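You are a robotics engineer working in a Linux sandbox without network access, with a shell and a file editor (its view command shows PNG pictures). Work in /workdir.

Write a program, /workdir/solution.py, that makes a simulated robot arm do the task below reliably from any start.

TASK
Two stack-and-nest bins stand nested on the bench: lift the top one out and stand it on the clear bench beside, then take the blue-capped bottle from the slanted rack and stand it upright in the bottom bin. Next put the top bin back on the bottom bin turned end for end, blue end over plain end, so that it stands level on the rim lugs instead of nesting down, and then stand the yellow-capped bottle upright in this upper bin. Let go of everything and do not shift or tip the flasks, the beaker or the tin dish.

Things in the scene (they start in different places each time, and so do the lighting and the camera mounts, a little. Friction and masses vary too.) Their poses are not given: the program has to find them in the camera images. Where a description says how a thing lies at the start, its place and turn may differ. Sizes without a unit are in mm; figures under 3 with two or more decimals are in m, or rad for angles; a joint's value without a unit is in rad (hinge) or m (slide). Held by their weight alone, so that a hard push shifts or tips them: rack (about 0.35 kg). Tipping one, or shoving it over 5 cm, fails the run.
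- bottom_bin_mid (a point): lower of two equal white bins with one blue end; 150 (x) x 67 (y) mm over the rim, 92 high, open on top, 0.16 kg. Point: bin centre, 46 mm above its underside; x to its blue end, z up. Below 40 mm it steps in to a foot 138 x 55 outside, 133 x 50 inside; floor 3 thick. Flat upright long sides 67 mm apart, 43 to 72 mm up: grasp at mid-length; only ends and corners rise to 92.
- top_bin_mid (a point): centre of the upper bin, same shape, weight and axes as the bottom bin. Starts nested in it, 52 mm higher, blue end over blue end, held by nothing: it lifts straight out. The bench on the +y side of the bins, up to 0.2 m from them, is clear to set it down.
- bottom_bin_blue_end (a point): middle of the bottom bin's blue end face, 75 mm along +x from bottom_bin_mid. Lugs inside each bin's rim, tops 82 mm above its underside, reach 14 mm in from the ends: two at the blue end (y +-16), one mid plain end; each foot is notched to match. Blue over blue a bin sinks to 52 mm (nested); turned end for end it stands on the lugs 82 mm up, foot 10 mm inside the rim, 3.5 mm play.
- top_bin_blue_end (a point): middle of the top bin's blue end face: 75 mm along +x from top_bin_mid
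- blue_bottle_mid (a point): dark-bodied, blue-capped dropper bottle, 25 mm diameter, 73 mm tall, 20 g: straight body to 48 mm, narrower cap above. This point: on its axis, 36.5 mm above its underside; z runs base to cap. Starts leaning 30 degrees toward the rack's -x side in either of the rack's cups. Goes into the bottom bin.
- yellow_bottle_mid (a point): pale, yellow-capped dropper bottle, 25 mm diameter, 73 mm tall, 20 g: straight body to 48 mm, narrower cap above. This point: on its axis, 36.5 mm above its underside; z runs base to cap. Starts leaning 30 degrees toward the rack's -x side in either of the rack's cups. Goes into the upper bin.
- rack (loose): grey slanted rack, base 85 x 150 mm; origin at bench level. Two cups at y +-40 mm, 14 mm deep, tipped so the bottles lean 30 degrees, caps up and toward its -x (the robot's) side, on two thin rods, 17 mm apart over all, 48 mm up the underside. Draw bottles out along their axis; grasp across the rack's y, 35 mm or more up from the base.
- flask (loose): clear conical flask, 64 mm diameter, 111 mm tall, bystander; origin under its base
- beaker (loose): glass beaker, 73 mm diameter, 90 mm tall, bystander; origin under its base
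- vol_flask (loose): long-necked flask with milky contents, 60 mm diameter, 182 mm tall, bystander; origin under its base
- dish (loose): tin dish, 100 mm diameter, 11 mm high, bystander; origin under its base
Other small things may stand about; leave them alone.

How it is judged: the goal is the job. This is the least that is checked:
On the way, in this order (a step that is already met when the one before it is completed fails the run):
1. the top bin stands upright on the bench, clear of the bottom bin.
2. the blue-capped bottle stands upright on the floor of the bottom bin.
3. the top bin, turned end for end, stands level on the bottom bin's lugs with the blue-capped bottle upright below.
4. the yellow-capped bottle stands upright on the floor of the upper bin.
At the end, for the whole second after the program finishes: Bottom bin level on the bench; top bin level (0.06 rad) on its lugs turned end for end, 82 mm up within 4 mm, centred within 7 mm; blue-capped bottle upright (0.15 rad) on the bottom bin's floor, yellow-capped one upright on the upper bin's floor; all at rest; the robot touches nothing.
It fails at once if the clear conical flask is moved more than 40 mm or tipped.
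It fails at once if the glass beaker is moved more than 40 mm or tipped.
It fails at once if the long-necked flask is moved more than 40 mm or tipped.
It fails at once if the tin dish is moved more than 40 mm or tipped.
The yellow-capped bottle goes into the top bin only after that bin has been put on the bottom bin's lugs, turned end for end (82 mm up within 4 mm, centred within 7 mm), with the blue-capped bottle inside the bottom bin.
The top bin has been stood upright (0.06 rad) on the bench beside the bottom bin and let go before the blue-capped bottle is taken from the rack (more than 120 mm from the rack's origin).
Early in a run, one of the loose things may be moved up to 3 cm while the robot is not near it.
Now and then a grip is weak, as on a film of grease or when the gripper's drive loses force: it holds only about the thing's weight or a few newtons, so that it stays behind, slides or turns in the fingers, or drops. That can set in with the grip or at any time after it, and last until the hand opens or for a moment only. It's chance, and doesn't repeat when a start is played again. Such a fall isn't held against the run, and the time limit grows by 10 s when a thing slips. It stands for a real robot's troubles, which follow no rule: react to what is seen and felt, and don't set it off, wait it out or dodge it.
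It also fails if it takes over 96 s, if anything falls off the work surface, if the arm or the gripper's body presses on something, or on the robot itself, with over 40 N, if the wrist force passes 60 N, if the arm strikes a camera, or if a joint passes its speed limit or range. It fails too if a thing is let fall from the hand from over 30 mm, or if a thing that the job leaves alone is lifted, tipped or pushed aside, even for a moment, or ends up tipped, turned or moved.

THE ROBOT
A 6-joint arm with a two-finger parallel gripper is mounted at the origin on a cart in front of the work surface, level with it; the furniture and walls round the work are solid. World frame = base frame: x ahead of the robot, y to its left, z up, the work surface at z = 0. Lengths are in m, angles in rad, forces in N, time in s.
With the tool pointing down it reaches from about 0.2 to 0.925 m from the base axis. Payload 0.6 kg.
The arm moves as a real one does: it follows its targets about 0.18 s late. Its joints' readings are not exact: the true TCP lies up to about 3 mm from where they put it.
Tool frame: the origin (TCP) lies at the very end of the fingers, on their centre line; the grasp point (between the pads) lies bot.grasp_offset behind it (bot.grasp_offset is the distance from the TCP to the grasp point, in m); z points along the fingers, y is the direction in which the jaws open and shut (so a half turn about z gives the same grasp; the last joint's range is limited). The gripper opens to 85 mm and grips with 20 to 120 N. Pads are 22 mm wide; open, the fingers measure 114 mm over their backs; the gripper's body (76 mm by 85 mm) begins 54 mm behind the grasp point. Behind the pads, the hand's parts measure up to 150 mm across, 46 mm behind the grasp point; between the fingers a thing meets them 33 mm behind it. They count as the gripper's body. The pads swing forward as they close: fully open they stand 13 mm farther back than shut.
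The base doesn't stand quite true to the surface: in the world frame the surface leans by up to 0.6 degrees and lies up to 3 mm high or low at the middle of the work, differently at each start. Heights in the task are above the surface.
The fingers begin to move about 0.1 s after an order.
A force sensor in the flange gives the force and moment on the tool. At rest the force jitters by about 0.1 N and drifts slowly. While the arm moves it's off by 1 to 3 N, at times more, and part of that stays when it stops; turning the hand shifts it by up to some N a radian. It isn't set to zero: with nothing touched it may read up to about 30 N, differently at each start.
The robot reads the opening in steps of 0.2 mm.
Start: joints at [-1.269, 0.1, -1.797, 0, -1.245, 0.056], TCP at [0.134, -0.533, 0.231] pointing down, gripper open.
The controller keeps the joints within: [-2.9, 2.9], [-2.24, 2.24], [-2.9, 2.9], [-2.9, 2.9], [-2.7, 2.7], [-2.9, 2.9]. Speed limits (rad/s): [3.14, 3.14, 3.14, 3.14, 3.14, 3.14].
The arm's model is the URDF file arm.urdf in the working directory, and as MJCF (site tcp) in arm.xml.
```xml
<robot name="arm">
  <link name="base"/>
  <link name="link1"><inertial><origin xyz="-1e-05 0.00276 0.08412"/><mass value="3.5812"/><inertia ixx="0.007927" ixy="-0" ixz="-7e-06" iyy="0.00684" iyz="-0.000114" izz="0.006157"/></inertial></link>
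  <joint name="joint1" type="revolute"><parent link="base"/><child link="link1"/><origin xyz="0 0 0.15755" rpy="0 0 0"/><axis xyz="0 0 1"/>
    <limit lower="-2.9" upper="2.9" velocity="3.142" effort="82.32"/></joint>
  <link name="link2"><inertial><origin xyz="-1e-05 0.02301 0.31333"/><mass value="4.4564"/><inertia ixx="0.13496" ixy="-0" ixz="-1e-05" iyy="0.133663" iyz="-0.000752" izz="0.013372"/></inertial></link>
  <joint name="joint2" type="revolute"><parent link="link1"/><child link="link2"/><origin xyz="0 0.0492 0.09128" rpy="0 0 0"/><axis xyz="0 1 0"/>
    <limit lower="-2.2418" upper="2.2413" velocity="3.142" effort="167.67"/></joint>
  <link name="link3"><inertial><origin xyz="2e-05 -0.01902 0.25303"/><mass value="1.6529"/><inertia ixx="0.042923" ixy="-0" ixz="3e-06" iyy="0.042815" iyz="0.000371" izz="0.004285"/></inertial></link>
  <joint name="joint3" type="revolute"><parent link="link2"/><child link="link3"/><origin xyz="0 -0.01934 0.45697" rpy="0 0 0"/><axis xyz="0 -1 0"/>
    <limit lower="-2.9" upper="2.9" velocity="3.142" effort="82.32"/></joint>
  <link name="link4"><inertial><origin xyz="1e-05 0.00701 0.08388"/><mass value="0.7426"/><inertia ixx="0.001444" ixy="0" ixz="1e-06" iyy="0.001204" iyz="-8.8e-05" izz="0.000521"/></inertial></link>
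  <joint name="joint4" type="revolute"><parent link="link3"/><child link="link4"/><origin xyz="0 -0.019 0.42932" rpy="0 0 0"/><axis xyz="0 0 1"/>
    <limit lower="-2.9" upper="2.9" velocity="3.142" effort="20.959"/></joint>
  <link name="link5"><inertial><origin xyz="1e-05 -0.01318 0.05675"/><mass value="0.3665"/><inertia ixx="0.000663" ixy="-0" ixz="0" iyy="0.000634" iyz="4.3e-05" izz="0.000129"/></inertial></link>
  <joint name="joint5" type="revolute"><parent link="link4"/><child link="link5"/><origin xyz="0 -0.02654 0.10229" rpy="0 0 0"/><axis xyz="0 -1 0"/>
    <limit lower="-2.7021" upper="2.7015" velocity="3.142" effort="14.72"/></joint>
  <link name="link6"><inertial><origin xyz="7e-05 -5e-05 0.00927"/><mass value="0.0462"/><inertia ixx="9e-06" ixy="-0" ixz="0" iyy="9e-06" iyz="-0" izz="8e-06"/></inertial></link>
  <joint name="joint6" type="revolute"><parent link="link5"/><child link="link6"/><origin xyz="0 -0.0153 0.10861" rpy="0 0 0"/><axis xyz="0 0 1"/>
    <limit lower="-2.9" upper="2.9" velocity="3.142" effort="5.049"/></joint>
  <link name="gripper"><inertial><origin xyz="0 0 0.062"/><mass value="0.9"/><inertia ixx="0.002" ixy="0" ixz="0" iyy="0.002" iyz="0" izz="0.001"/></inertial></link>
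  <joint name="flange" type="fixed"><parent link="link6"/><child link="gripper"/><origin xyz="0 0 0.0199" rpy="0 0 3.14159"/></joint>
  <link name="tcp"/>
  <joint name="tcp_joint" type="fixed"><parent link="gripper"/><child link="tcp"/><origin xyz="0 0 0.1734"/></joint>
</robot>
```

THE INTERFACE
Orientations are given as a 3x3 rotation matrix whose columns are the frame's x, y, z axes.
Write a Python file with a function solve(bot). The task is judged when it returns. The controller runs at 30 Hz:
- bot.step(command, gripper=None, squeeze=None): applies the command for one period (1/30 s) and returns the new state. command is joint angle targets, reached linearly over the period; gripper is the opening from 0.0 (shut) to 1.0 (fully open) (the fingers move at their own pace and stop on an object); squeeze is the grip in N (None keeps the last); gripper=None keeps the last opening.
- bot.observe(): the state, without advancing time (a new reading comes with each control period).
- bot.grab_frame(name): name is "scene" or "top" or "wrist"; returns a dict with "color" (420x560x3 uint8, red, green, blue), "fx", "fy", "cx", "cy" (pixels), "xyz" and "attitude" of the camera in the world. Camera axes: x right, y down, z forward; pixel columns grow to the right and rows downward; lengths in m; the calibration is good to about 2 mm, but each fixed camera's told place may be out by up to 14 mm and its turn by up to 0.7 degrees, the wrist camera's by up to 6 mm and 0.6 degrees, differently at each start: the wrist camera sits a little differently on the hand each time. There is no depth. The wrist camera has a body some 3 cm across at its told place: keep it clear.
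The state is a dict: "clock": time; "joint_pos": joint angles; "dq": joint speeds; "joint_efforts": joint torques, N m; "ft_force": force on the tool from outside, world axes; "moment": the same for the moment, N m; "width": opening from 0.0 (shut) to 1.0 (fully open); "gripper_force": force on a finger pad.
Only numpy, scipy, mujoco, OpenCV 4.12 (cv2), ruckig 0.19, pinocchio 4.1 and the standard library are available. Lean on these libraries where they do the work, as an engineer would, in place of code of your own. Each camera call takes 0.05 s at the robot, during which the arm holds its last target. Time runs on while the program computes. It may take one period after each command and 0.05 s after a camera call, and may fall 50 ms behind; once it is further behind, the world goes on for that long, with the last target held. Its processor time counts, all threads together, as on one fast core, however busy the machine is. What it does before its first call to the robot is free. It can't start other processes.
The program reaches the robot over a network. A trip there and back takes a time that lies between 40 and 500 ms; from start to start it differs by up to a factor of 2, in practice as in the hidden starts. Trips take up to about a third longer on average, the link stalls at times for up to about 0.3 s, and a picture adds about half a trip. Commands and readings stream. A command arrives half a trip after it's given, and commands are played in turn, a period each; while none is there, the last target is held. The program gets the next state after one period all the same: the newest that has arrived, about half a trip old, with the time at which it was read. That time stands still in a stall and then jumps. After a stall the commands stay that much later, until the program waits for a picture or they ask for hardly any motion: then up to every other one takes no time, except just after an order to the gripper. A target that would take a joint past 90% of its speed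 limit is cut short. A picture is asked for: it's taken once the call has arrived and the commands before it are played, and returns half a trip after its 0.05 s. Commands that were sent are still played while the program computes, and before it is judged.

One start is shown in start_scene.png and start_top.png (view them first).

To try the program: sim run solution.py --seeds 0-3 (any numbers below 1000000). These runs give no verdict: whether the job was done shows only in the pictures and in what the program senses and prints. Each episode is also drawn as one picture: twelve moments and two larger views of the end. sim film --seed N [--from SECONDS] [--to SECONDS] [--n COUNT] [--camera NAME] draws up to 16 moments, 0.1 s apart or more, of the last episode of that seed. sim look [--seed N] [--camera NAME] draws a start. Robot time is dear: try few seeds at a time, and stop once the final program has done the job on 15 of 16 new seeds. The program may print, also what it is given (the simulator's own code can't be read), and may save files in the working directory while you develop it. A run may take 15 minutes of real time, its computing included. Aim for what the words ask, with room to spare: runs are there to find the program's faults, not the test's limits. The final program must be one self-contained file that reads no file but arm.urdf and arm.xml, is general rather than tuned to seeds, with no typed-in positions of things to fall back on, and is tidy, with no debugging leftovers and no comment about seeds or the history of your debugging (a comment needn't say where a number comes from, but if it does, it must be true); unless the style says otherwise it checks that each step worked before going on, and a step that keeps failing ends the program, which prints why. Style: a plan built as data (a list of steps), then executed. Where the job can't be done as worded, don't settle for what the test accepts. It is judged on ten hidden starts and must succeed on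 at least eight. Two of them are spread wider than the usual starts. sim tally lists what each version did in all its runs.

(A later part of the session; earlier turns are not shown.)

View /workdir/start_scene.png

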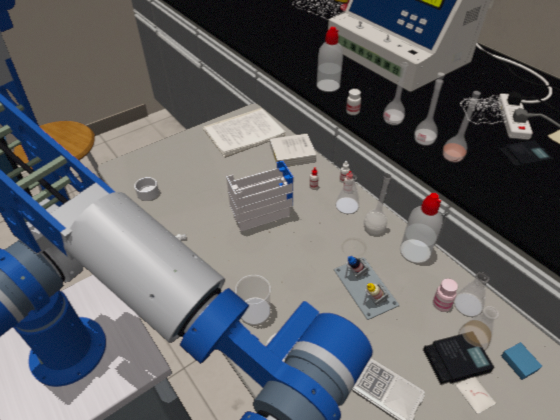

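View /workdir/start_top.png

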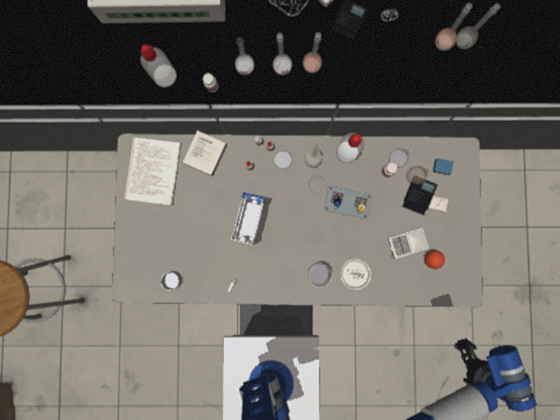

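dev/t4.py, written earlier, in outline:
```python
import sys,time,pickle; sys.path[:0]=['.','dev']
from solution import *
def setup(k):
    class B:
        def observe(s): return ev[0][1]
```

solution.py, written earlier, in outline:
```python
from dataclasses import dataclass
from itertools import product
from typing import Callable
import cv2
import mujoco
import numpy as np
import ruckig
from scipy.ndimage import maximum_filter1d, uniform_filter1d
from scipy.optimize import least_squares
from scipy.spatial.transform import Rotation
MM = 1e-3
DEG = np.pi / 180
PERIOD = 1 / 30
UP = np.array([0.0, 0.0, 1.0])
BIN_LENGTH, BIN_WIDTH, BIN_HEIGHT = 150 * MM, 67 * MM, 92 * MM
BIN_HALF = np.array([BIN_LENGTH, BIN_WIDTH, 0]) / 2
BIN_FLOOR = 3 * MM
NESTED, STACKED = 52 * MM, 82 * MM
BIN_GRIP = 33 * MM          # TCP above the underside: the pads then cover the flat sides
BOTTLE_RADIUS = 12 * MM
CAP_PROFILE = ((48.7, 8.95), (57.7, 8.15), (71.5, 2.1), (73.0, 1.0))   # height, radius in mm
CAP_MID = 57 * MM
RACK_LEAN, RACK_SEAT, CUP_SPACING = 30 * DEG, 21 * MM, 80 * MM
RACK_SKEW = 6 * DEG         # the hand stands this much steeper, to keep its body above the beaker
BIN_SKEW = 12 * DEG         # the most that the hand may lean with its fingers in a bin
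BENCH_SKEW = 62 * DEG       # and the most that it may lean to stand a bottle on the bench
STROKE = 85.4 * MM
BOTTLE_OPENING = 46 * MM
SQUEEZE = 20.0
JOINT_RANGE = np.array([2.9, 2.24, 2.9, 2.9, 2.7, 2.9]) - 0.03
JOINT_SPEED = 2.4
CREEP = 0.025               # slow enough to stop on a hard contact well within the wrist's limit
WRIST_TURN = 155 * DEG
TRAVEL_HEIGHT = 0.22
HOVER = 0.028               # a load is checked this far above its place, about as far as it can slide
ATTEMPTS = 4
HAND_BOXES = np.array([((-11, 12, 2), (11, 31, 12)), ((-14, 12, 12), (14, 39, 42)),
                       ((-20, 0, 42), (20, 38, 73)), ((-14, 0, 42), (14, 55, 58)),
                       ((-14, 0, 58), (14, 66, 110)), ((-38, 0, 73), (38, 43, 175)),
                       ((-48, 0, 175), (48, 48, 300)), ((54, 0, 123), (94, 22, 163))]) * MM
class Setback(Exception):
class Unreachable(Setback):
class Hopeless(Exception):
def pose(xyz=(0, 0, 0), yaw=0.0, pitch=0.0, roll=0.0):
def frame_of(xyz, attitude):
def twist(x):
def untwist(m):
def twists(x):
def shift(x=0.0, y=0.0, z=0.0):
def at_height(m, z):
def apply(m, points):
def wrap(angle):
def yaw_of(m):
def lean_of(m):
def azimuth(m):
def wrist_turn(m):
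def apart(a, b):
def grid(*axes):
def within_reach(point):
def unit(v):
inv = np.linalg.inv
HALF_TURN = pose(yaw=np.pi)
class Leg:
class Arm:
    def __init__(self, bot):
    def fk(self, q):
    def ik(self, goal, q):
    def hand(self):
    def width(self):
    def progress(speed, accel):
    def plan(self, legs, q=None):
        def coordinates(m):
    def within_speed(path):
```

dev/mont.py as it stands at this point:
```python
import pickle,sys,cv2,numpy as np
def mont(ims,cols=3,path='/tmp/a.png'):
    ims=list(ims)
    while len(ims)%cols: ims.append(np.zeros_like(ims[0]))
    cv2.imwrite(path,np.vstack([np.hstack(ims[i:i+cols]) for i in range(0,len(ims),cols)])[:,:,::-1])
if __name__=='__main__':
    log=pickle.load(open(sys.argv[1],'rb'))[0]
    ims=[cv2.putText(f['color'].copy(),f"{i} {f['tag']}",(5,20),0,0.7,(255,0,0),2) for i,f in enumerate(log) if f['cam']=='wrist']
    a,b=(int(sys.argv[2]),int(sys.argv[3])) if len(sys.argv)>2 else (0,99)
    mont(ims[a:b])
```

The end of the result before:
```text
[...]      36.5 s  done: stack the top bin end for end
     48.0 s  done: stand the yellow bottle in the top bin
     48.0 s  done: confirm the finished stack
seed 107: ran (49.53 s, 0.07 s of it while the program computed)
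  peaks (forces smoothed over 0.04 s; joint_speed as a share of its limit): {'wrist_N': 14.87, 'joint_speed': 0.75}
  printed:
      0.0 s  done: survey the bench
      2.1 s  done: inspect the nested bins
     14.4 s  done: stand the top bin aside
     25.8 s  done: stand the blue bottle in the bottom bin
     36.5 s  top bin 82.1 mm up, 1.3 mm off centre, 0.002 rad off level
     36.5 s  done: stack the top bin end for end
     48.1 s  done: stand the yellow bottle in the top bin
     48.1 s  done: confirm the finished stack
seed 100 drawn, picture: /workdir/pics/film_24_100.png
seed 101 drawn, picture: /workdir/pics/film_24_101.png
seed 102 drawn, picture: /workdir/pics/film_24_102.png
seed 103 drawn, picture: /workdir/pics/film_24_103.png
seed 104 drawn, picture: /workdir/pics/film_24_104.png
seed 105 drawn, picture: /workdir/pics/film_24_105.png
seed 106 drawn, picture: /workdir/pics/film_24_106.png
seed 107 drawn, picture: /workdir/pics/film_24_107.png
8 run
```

```bash
cd /workdir; cat > dev/ends.py <<'E'
import sys,glob,cv2,numpy as np
ims=[]
for s in sys.argv[1:]:
    im=cv2.imread(sorted(glob.glob(f'pics/film_*_{s}.png'))[-1]); a=im[:225,:300]; b=im[450:675,900:1200]
    d=cv2.absdiff(a,b); w=cv2.resize(im[675:1125,:600],(400,300),interpolation=cv2.INTER_AREA)
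    r=lambda x:cv2.resize(x[45:225,70:300],(383,300),interpolation=cv2.INTER_CUBIC)
    ims.append(cv2.putText(np.hstack([w,r(b),r(np.clip(d*3.,0,255).astype(np.uint8))]),s,(5,290),0,.8,(0,0,255),2))
cv2.imwrite('/tmp/a.png',np.vstack([np.hstack(ims[i:i+2]) for i in range(0,len(ims),2)]))
E
python3 dev/ends.py 100 101 102 103 104 105 106 107; sim film --seed 105 --from 30.8 --to 34.4 --n 12 --camera wrist
```

View /tmp/a.png

```text
picture: /workdir/pics/part_2_105.png
```

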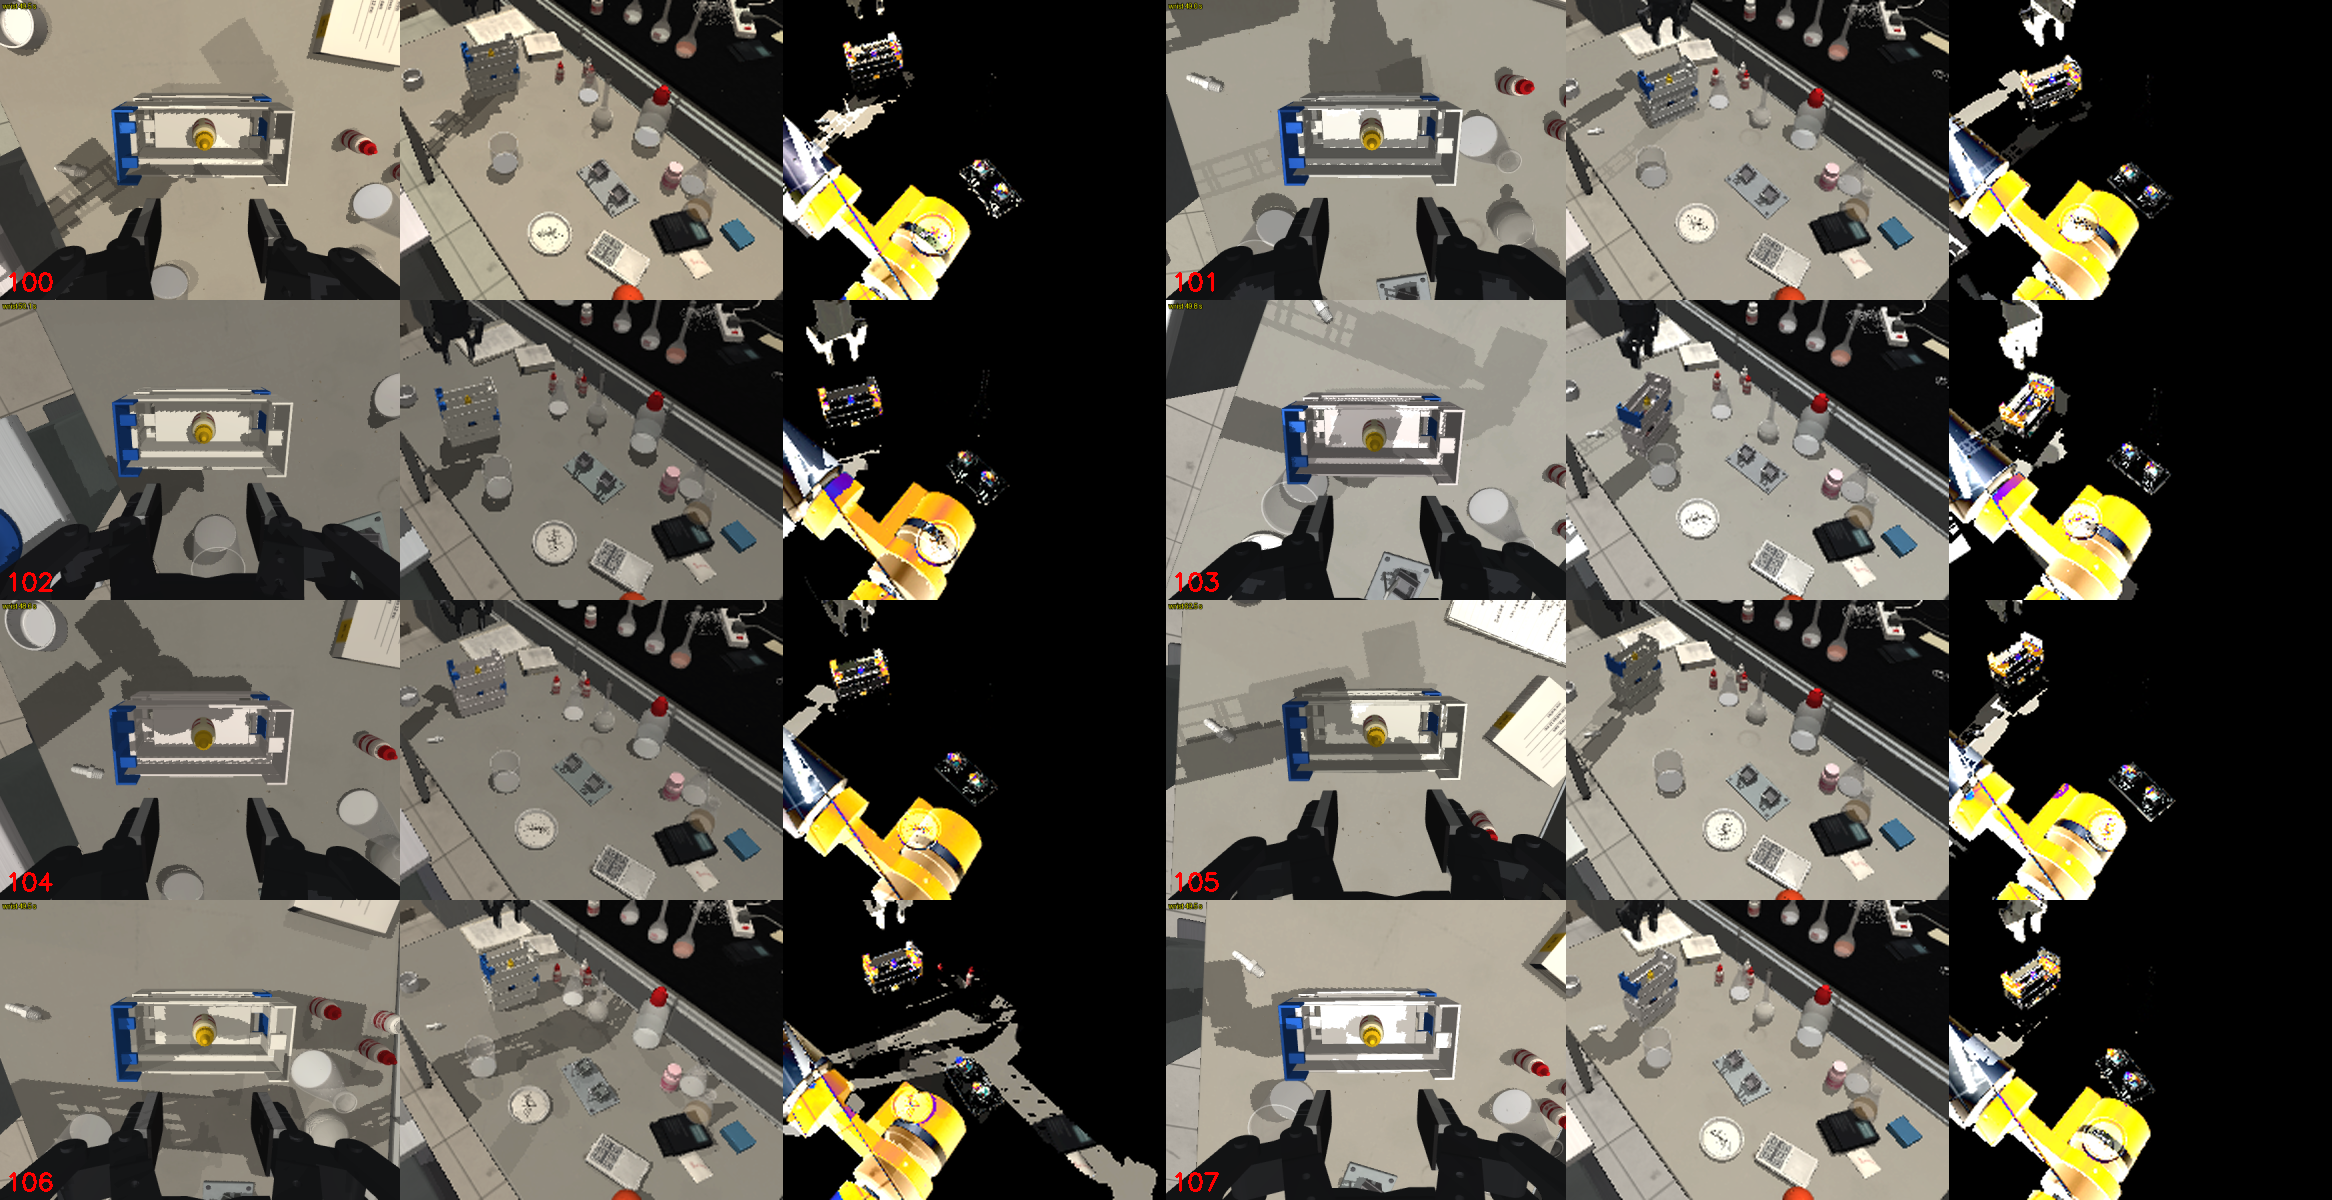

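```bash
cd /workdir; cat > dev/t8.py <<'E'
import sys; sys.path[:0]=['.','dev']
from t4 import *
for k in range(8,13):
    j,V=setup(k); p=cap_of(j.seats['yellow']); out=[]
    for idx in ((7,8),(17,18)):
        s=[(V(i),cap_blob(V(i),'yellow',p,.05)) for i in idx]
        if any(b is None for v,b in s): out.append(None); continue
        out.append(cap_of(fit_bottle(s,j.seats['yellow'],np.r_[[.05]*3,.05,.05,0])[0]))
    print('yellow cap after minus before the blue pick, mm', None if out[0] is None else (out[1]-out[0])*1e3)
E
python3 dev/t8.py | grep -v mount
```

View /workdir/pics/part_2_105.png

```text
yellow cap after minus before the blue pick, mm [-0.5 -0.7 -1.2]
yellow cap after minus before the blue pick, mm [ 0.5  1.5 -0.5]
yellow cap after minus before the blue pick, mm [ 0.3  1.7 -1.4]
yellow cap after minus before the blue pick, mm [0.2 1.4 0.3]
yellow cap after minus before the blue pick, mm [0.3 0.7 2.2]
```

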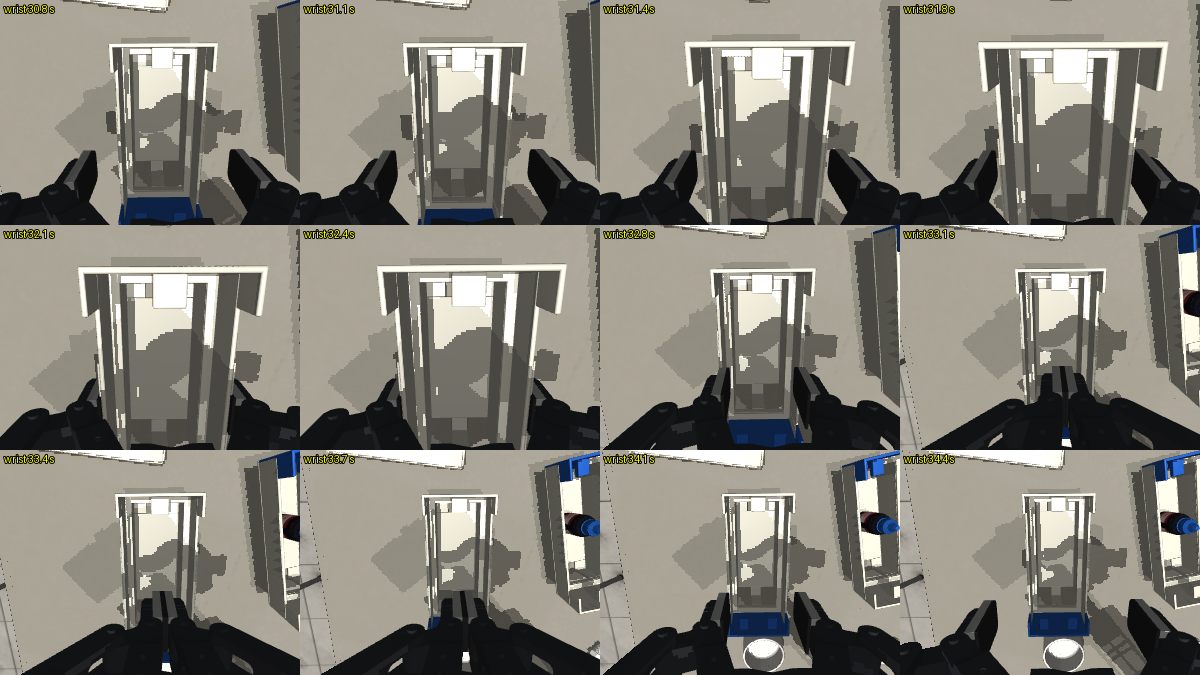

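```bash
cd /workdir; cat > dev/t9.py <<'E'
import sys; sys.path[:0]=['.','dev']
from t4 import *
import solution as S
j,V=setup(8); arm=j.arm; q0=arm.target.copy(); T=[0]; Q=[]
def step(q): T[0]+=1/30; arm.target=q; arm.state=dict(arm.state,joint_pos=q); Q.append(q)
arm.step=step; arm.settle=lambda *a,**k:True; arm.open=lambda o:None; arm.force=lambda:arm.state['ft_force']
j.slipped=lambda:False; j.grip_weak=lambda:False; j.look=lambda:None; j.log=lambda t:None
j.bin_in_hand=lambda:'kept'; j.bottle_in_hand=lambda c:'kept'; j.seen_standing=lambda *a:True; j.find_bin=lambda v,g:(g,1.); j.calibrate=lambda v:None
class Vw:
    def __init__(s,c): s.c=c
    def on_level(s,p,z): return p
j.sight_cap=lambda c,v,w:(None,cap_of(j.bottles[c])[None]); j.look=lambda:Vw(0); S.fit_bottle=lambda s,b,g:(b,0)
g=j.grasp
def grasp(t,gr,size,p): arm.close=lambda:size; g(t,gr,size,p)
j.grasp=grasp; res=[]
for n in range(150):
    arm.target=q0; T[0]=0; Q.clear(); j.load=None
    b=(rng.uniform(.36,.62),rng.uniform(-.02,.25),rng.uniform(-60,60)); r=(rng.uniform(.43,.68),rng.uniform(-.36,-.1),rng.uniform(-38,38))
    j.bins={'top':pose((*b[:2],NESTED),b[2]*DEG)}; R=pose((*r[:2],.07),r[2]*DEG); sg=rng.choice([-1,1]); j.note_rack(apply(R,(-.022,.04*sg,0)),apply(R,(-.022,-.04*sg,0)))
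    try:
        for st in PLAN[1:]:
            st.action(j,*st.args); st.check and st.check(j,*st.args)
        A=np.array(Q); res.append((T[0],np.abs(A[:,4]).min(),np.abs(A[:,3]).max(),np.abs(A[:,5]).max(),np.abs(np.diff(A,axis=0)).max()*30))
    except Exception as e: print('FAIL',np.round(b,2).tolist(),np.round(r,2).tolist(),st.name,repr(e))
res=np.array(res); np.set_printoptions(precision=2); print(len(res),'motion time, min|q5|, max|q4|, max|q6|, speed',res.min(0),np.median(res,0),res.max(0))
E
OMP_NUM_THREADS=1 python3 dev/t9.py
```

```text
run 8 mount [ 3.3 -4.1 -1.2  2.7 -2.6  2.3] 0.033986806869506836
150 motion time, min|q5|, max|q4|, max|q6|, speed [34.8   0.33  0.13  2.37  2.4 ] [36.43  0.45  0.44  2.59  2.4 ] [39.27  0.83  0.6   2.66  2.4 ]
```

```bash
cd /workdir; sim run solution.py --seeds 7108-7115 | grep -v "done: \(surv\|insp\|stand\|stack\)\|printed\|drawn"; python3 dev/ends.py $(seq 7108 7115); sim tally solution.py
```

View /tmp/a.png

```text
seed 7108: ran (61.75 s, 0.78 s of it while the program computed)
  peaks (forces smoothed over 0.04 s; joint_speed as a share of its limit): {'wrist_N': 20.87, 'joint_speed': 0.75}
     31.8 s  setback in 'stack the top bin end for end': it slipped from the fingers
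     36.7 s  top bin found 139 mm from the bottom one, -1 mm up, leaning 0.01 rad
     48.3 s  top bin 82.4 mm up, 0.7 mm off centre, 0.002 rad off level
     60.3 s  done: confirm the finished stack
seed 7109: ran (50.41 s, 0.06 s of it while the program computed)
  peaks (forces smoothed over 0.04 s; joint_speed as a share of its limit): {'wrist_N': 23.15, 'joint_speed': 0.75}
     36.9 s  top bin 82.1 mm up, 1.2 mm off centre, 0.003 rad off level
     48.9 s  done: confirm the finished stack
seed 7110: ran (50.53 s)
  peaks (forces smoothed over 0.04 s; joint_speed as a share of its limit): {'wrist_N': 15.34, 'joint_speed': 0.75}
     37.5 s  top bin 82.1 mm up, 1.1 mm off centre, 0.001 rad off level
     49.0 s  done: confirm the finished stack
seed 7111: ran (50.93 s)
  peaks (forces smoothed over 0.04 s; joint_speed as a share of its limit): {'wrist_N': 16.84, 'joint_speed': 0.75}
     37.5 s  top bin 82.2 mm up, 1.0 mm off centre, 0.001 rad off level
     49.4 s  done: confirm the finished stack
seed 7112: ran (48.77 s)
  peaks (forces smoothed over 0.04 s; joint_speed as a share of its limit): {'wrist_N': 25.09, 'joint_speed': 0.74}
     36.0 s  top bin 82.3 mm up, 0.7 mm off centre, 0.004 rad off level
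     47.3 s  done: confirm the finished stack
seed 7113: ran (51.58 s)
  peaks (forces smoothed over 0.04 s; joint_speed as a share of its limit): {'wrist_N': 18.53, 'joint_speed': 0.75}
     37.9 s  top bin 82.1 mm up, 1.6 mm off centre, 0.005 rad off level
     50.1 s  done: confirm the finished stack
seed 7114: ran (47.98 s, 0.05 s of it while the program computed)
  peaks (forces smoothed over 0.04 s; joint_speed as a share of its limit): {'wrist_N': 18.58, 'joint_speed': 0.75}
     35.1 s  top bin 82.2 mm up, 1.1 mm off centre, 0.005 rad off level
     46.5 s  done: confirm the finished stack
seed 7115: ran (57.31 s, 0.07 s of it while the program computed)
  peaks (forces smoothed over 0.04 s; joint_speed as a share of its limit): {'wrist_N': 14.71, 'joint_speed': 0.75}
     18.8 s  setback in 'stand the blue bottle in the bottom bin': the bottle slid in the fingers
     44.4 s  top bin 82.0 mm up, 1.4 mm off centre, 0.004 rad off level
     55.8 s  done: confirm the finished stack
8 run
version 1, dev/probe0.py: 1 runs, on seeds 1; peak wrist force 0 N, highest fall 0 mm, largest shift of a thing to be left alone 0 mm
version 2, dev/probe1.py: 2 runs, on seeds 1-2; peak wrist force 4 N, highest fall 0 mm, largest shift of a thing to be left alone 0 mm
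version 3, dev/rec.py: 4 runs, on seeds 1,23,27,31; peak wrist force 16 N, highest fall 0 mm, largest shift of a thing to be left alone 1 mm
version 4, dev/inj_a.py: 1 runs, on seeds 50; peak wrist force 57 N, highest fall 78 mm, largest shift of a thing to be left alone 1 mm
version 5, dev/inj_a.py: 1 runs, on seeds 51; peak wrist force 18 N, highest fall 70 mm, largest shift of a thing to be left alone 2 mm
version 6, dev/inj_b.py: 1 runs, on seeds 52; peak wrist force 22 N, highest fall 5 mm, largest shift of a thing to be left alone 1 mm
version 7, dev/inj_a.py: 1 runs, on seeds 53; peak wrist force 20 N, highest fall 0 mm, largest shift of a thing to be left alone 2 mm
version 8, dev/rec.py: 5 runs, on seeds 60-64; peak wrist force 22 N, highest fall 0 mm, largest shift of a thing to be left alone 1 mm
version 9, solution.py as it stands: 16 runs, on seeds 100-107,7108-7115; peak wrist force 25 N, highest fall 0 mm, largest shift of a thing to be left alone 2 mm
```

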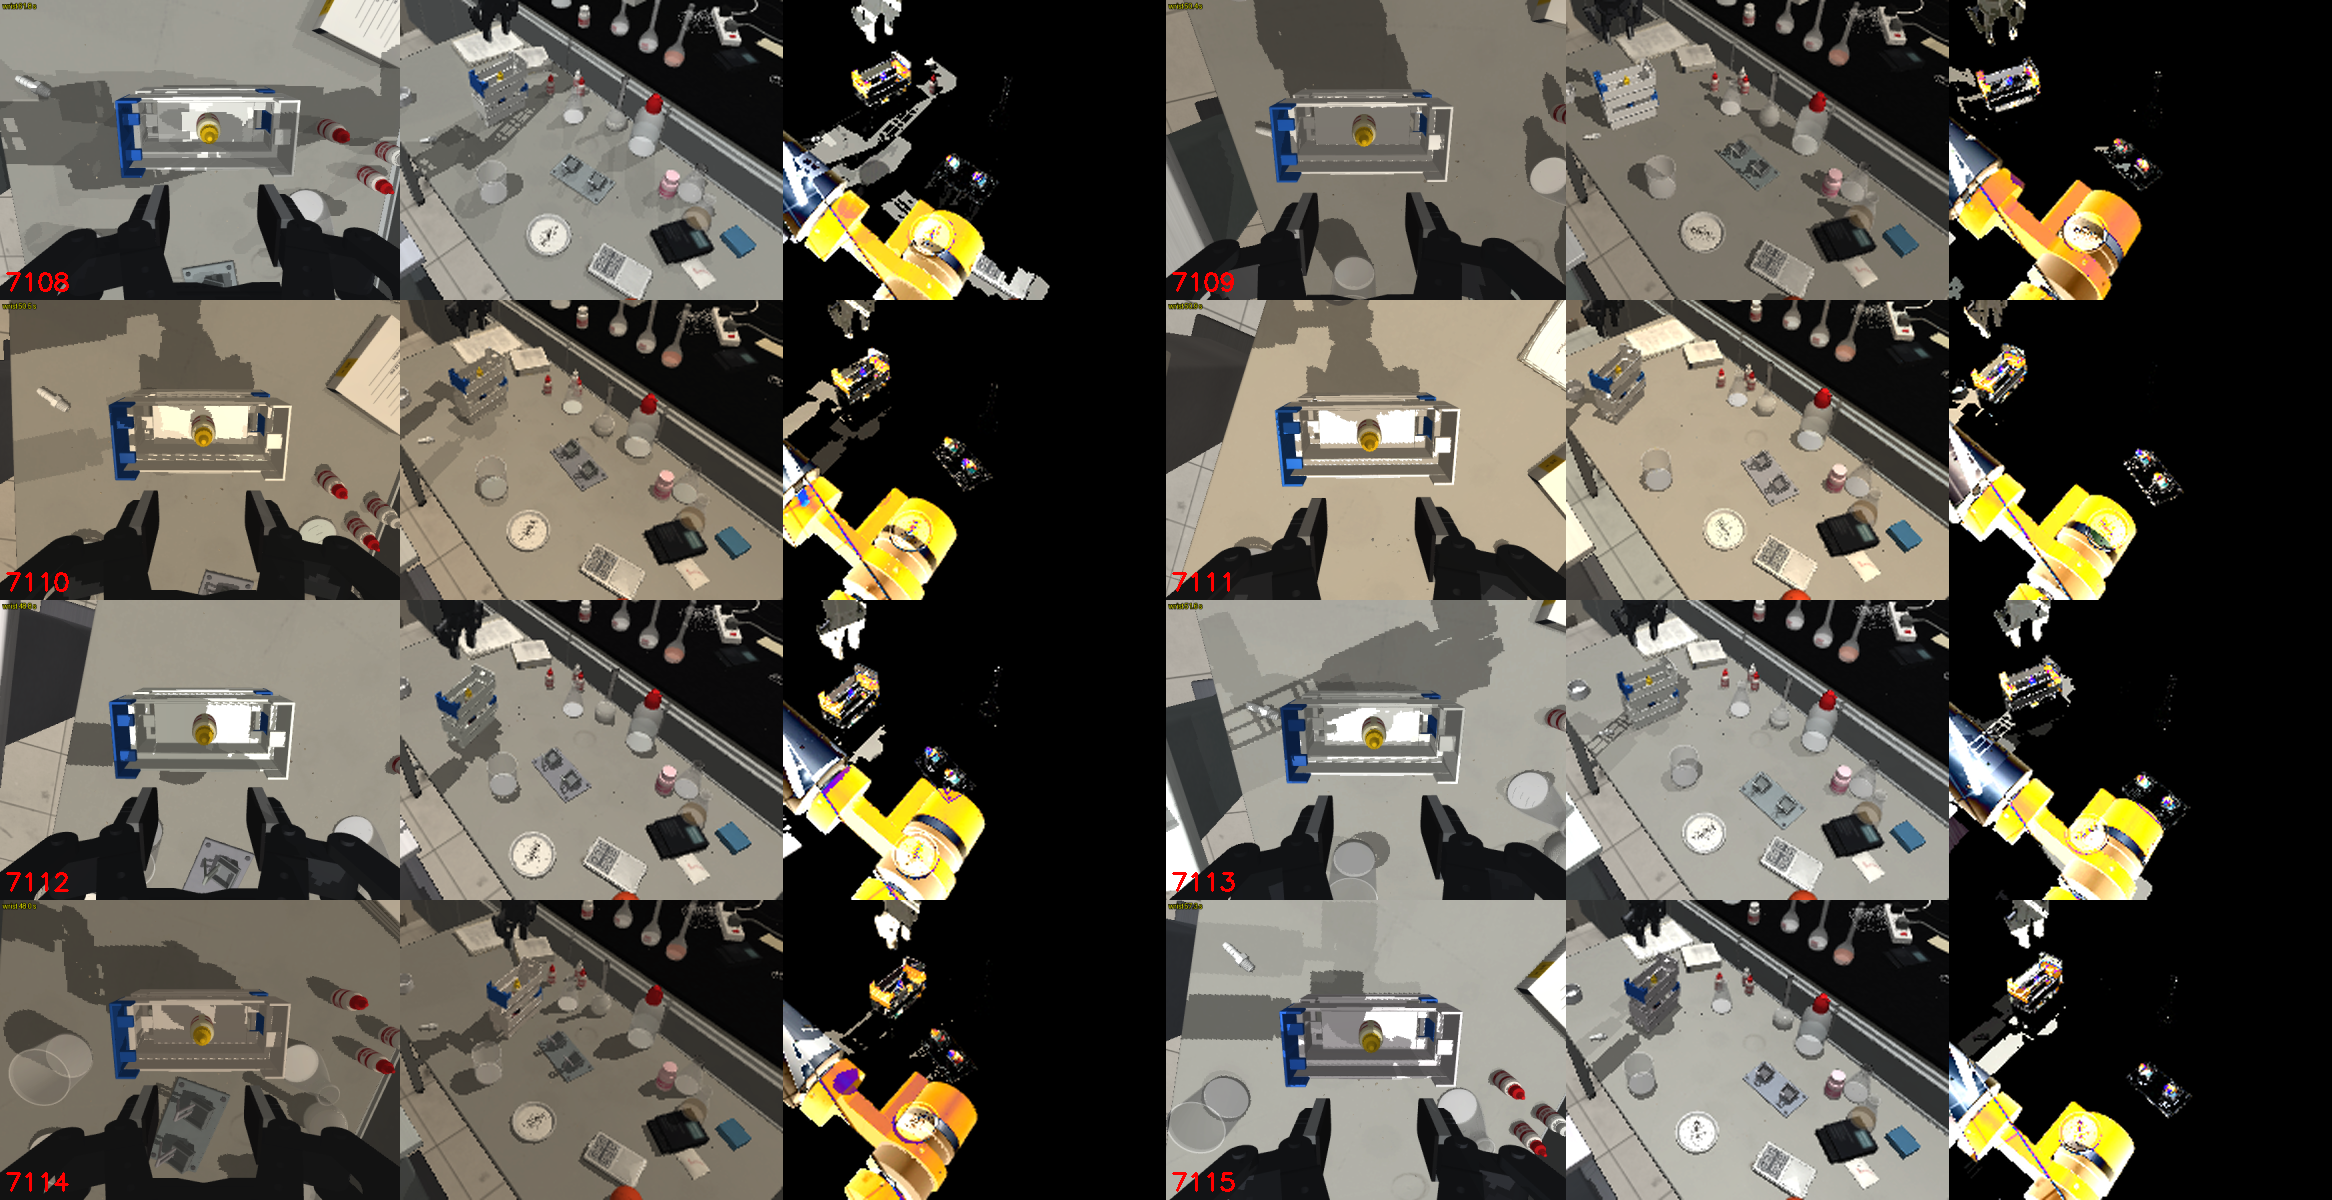

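```bash
cd /workdir; p=$(sim film --seed 7112 --from 0 --to 45 --n 16 --camera scene | cut -d' ' -f2); python3 - $p <<'E'
import sys,cv2,numpy as np
im=cv2.imread(sys.argv[1]).astype(int); T=[im[r*225:(r+1)*225,c*300:(c+1)*300] for r in range(4) for c in range(4)]
box=(slice(82,104),slice(190,206))
for i,t in enumerate(T): print(i*3,'s  neck vs start',np.abs(t[box]-T[0][box]).sum(),' vs previous',np.abs(t[box]-T[max(i-1,0)][box]).sum())
E
cp $(sim film --seed 7115 --from 17.6 --to 22 --n 12 --camera wrist | cut -d' ' -f2) /tmp/a.png; grep -n -i "seed\|debug\|open(\|print(" solution.py; wc -l solution.py
```

View /tmp/a.png

```text
0 s  neck vs start 0  vs previous 0
3 s  neck vs start 1440  vs previous 1440
6 s  neck vs start 1493  vs previous 193
9 s  neck vs start 1488  vs previous 13
12 s  neck vs start 1491  vs previous 9
15 s  neck vs start 1492  vs previous 1
18 s  neck vs start 1492  vs previous 0
21 s  neck vs start 1492  vs previous 0
24 s  neck vs start 1492  vs previous 0
27 s  neck vs start 1492  vs previous 0
30 s  neck vs start 1492  vs previous 0
33 s  neck vs start 1492  vs previous 0
36 s  neck vs start 1492  vs previous 0
39 s  neck vs start 1492  vs previous 0
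42 s  neck vs start 1492  vs previous 0
45 s  neck vs start 1492  vs previous 0
303:    def open(self, opening):
728:        print(f"{self.arm.state['clock']:5.1f} s  {text}")
855:                arm.open(opening)
874:        self.arm.open(opening)
880:        self.arm.open(opening)
1378 solution.py
```

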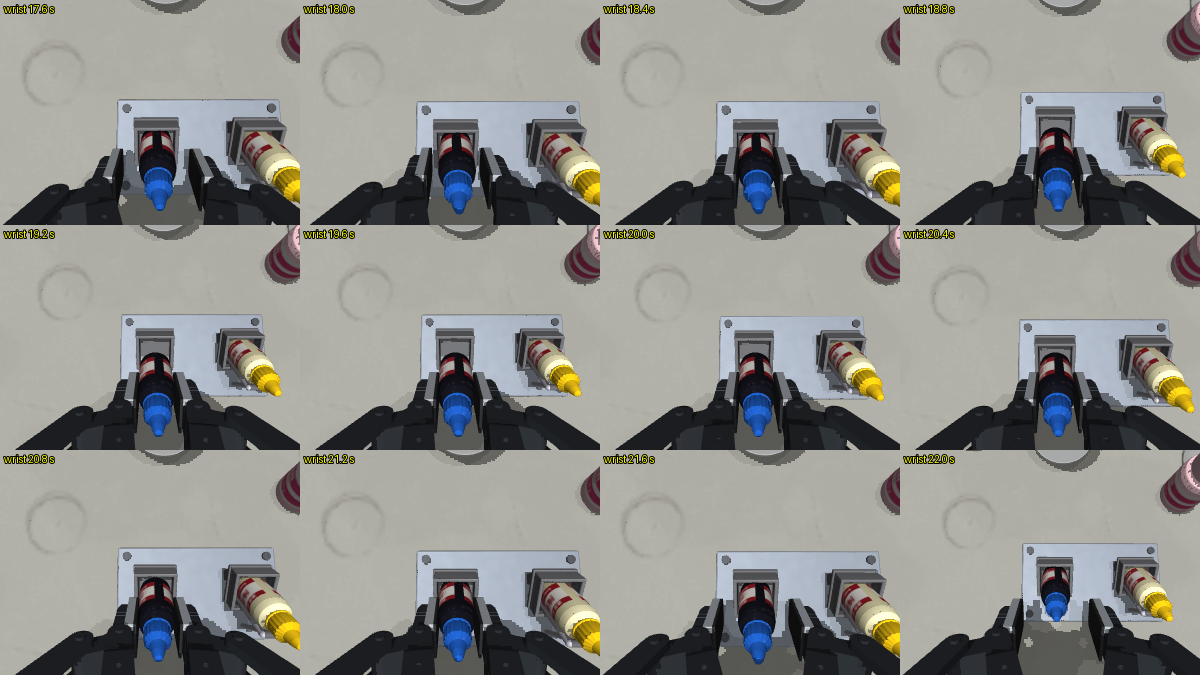

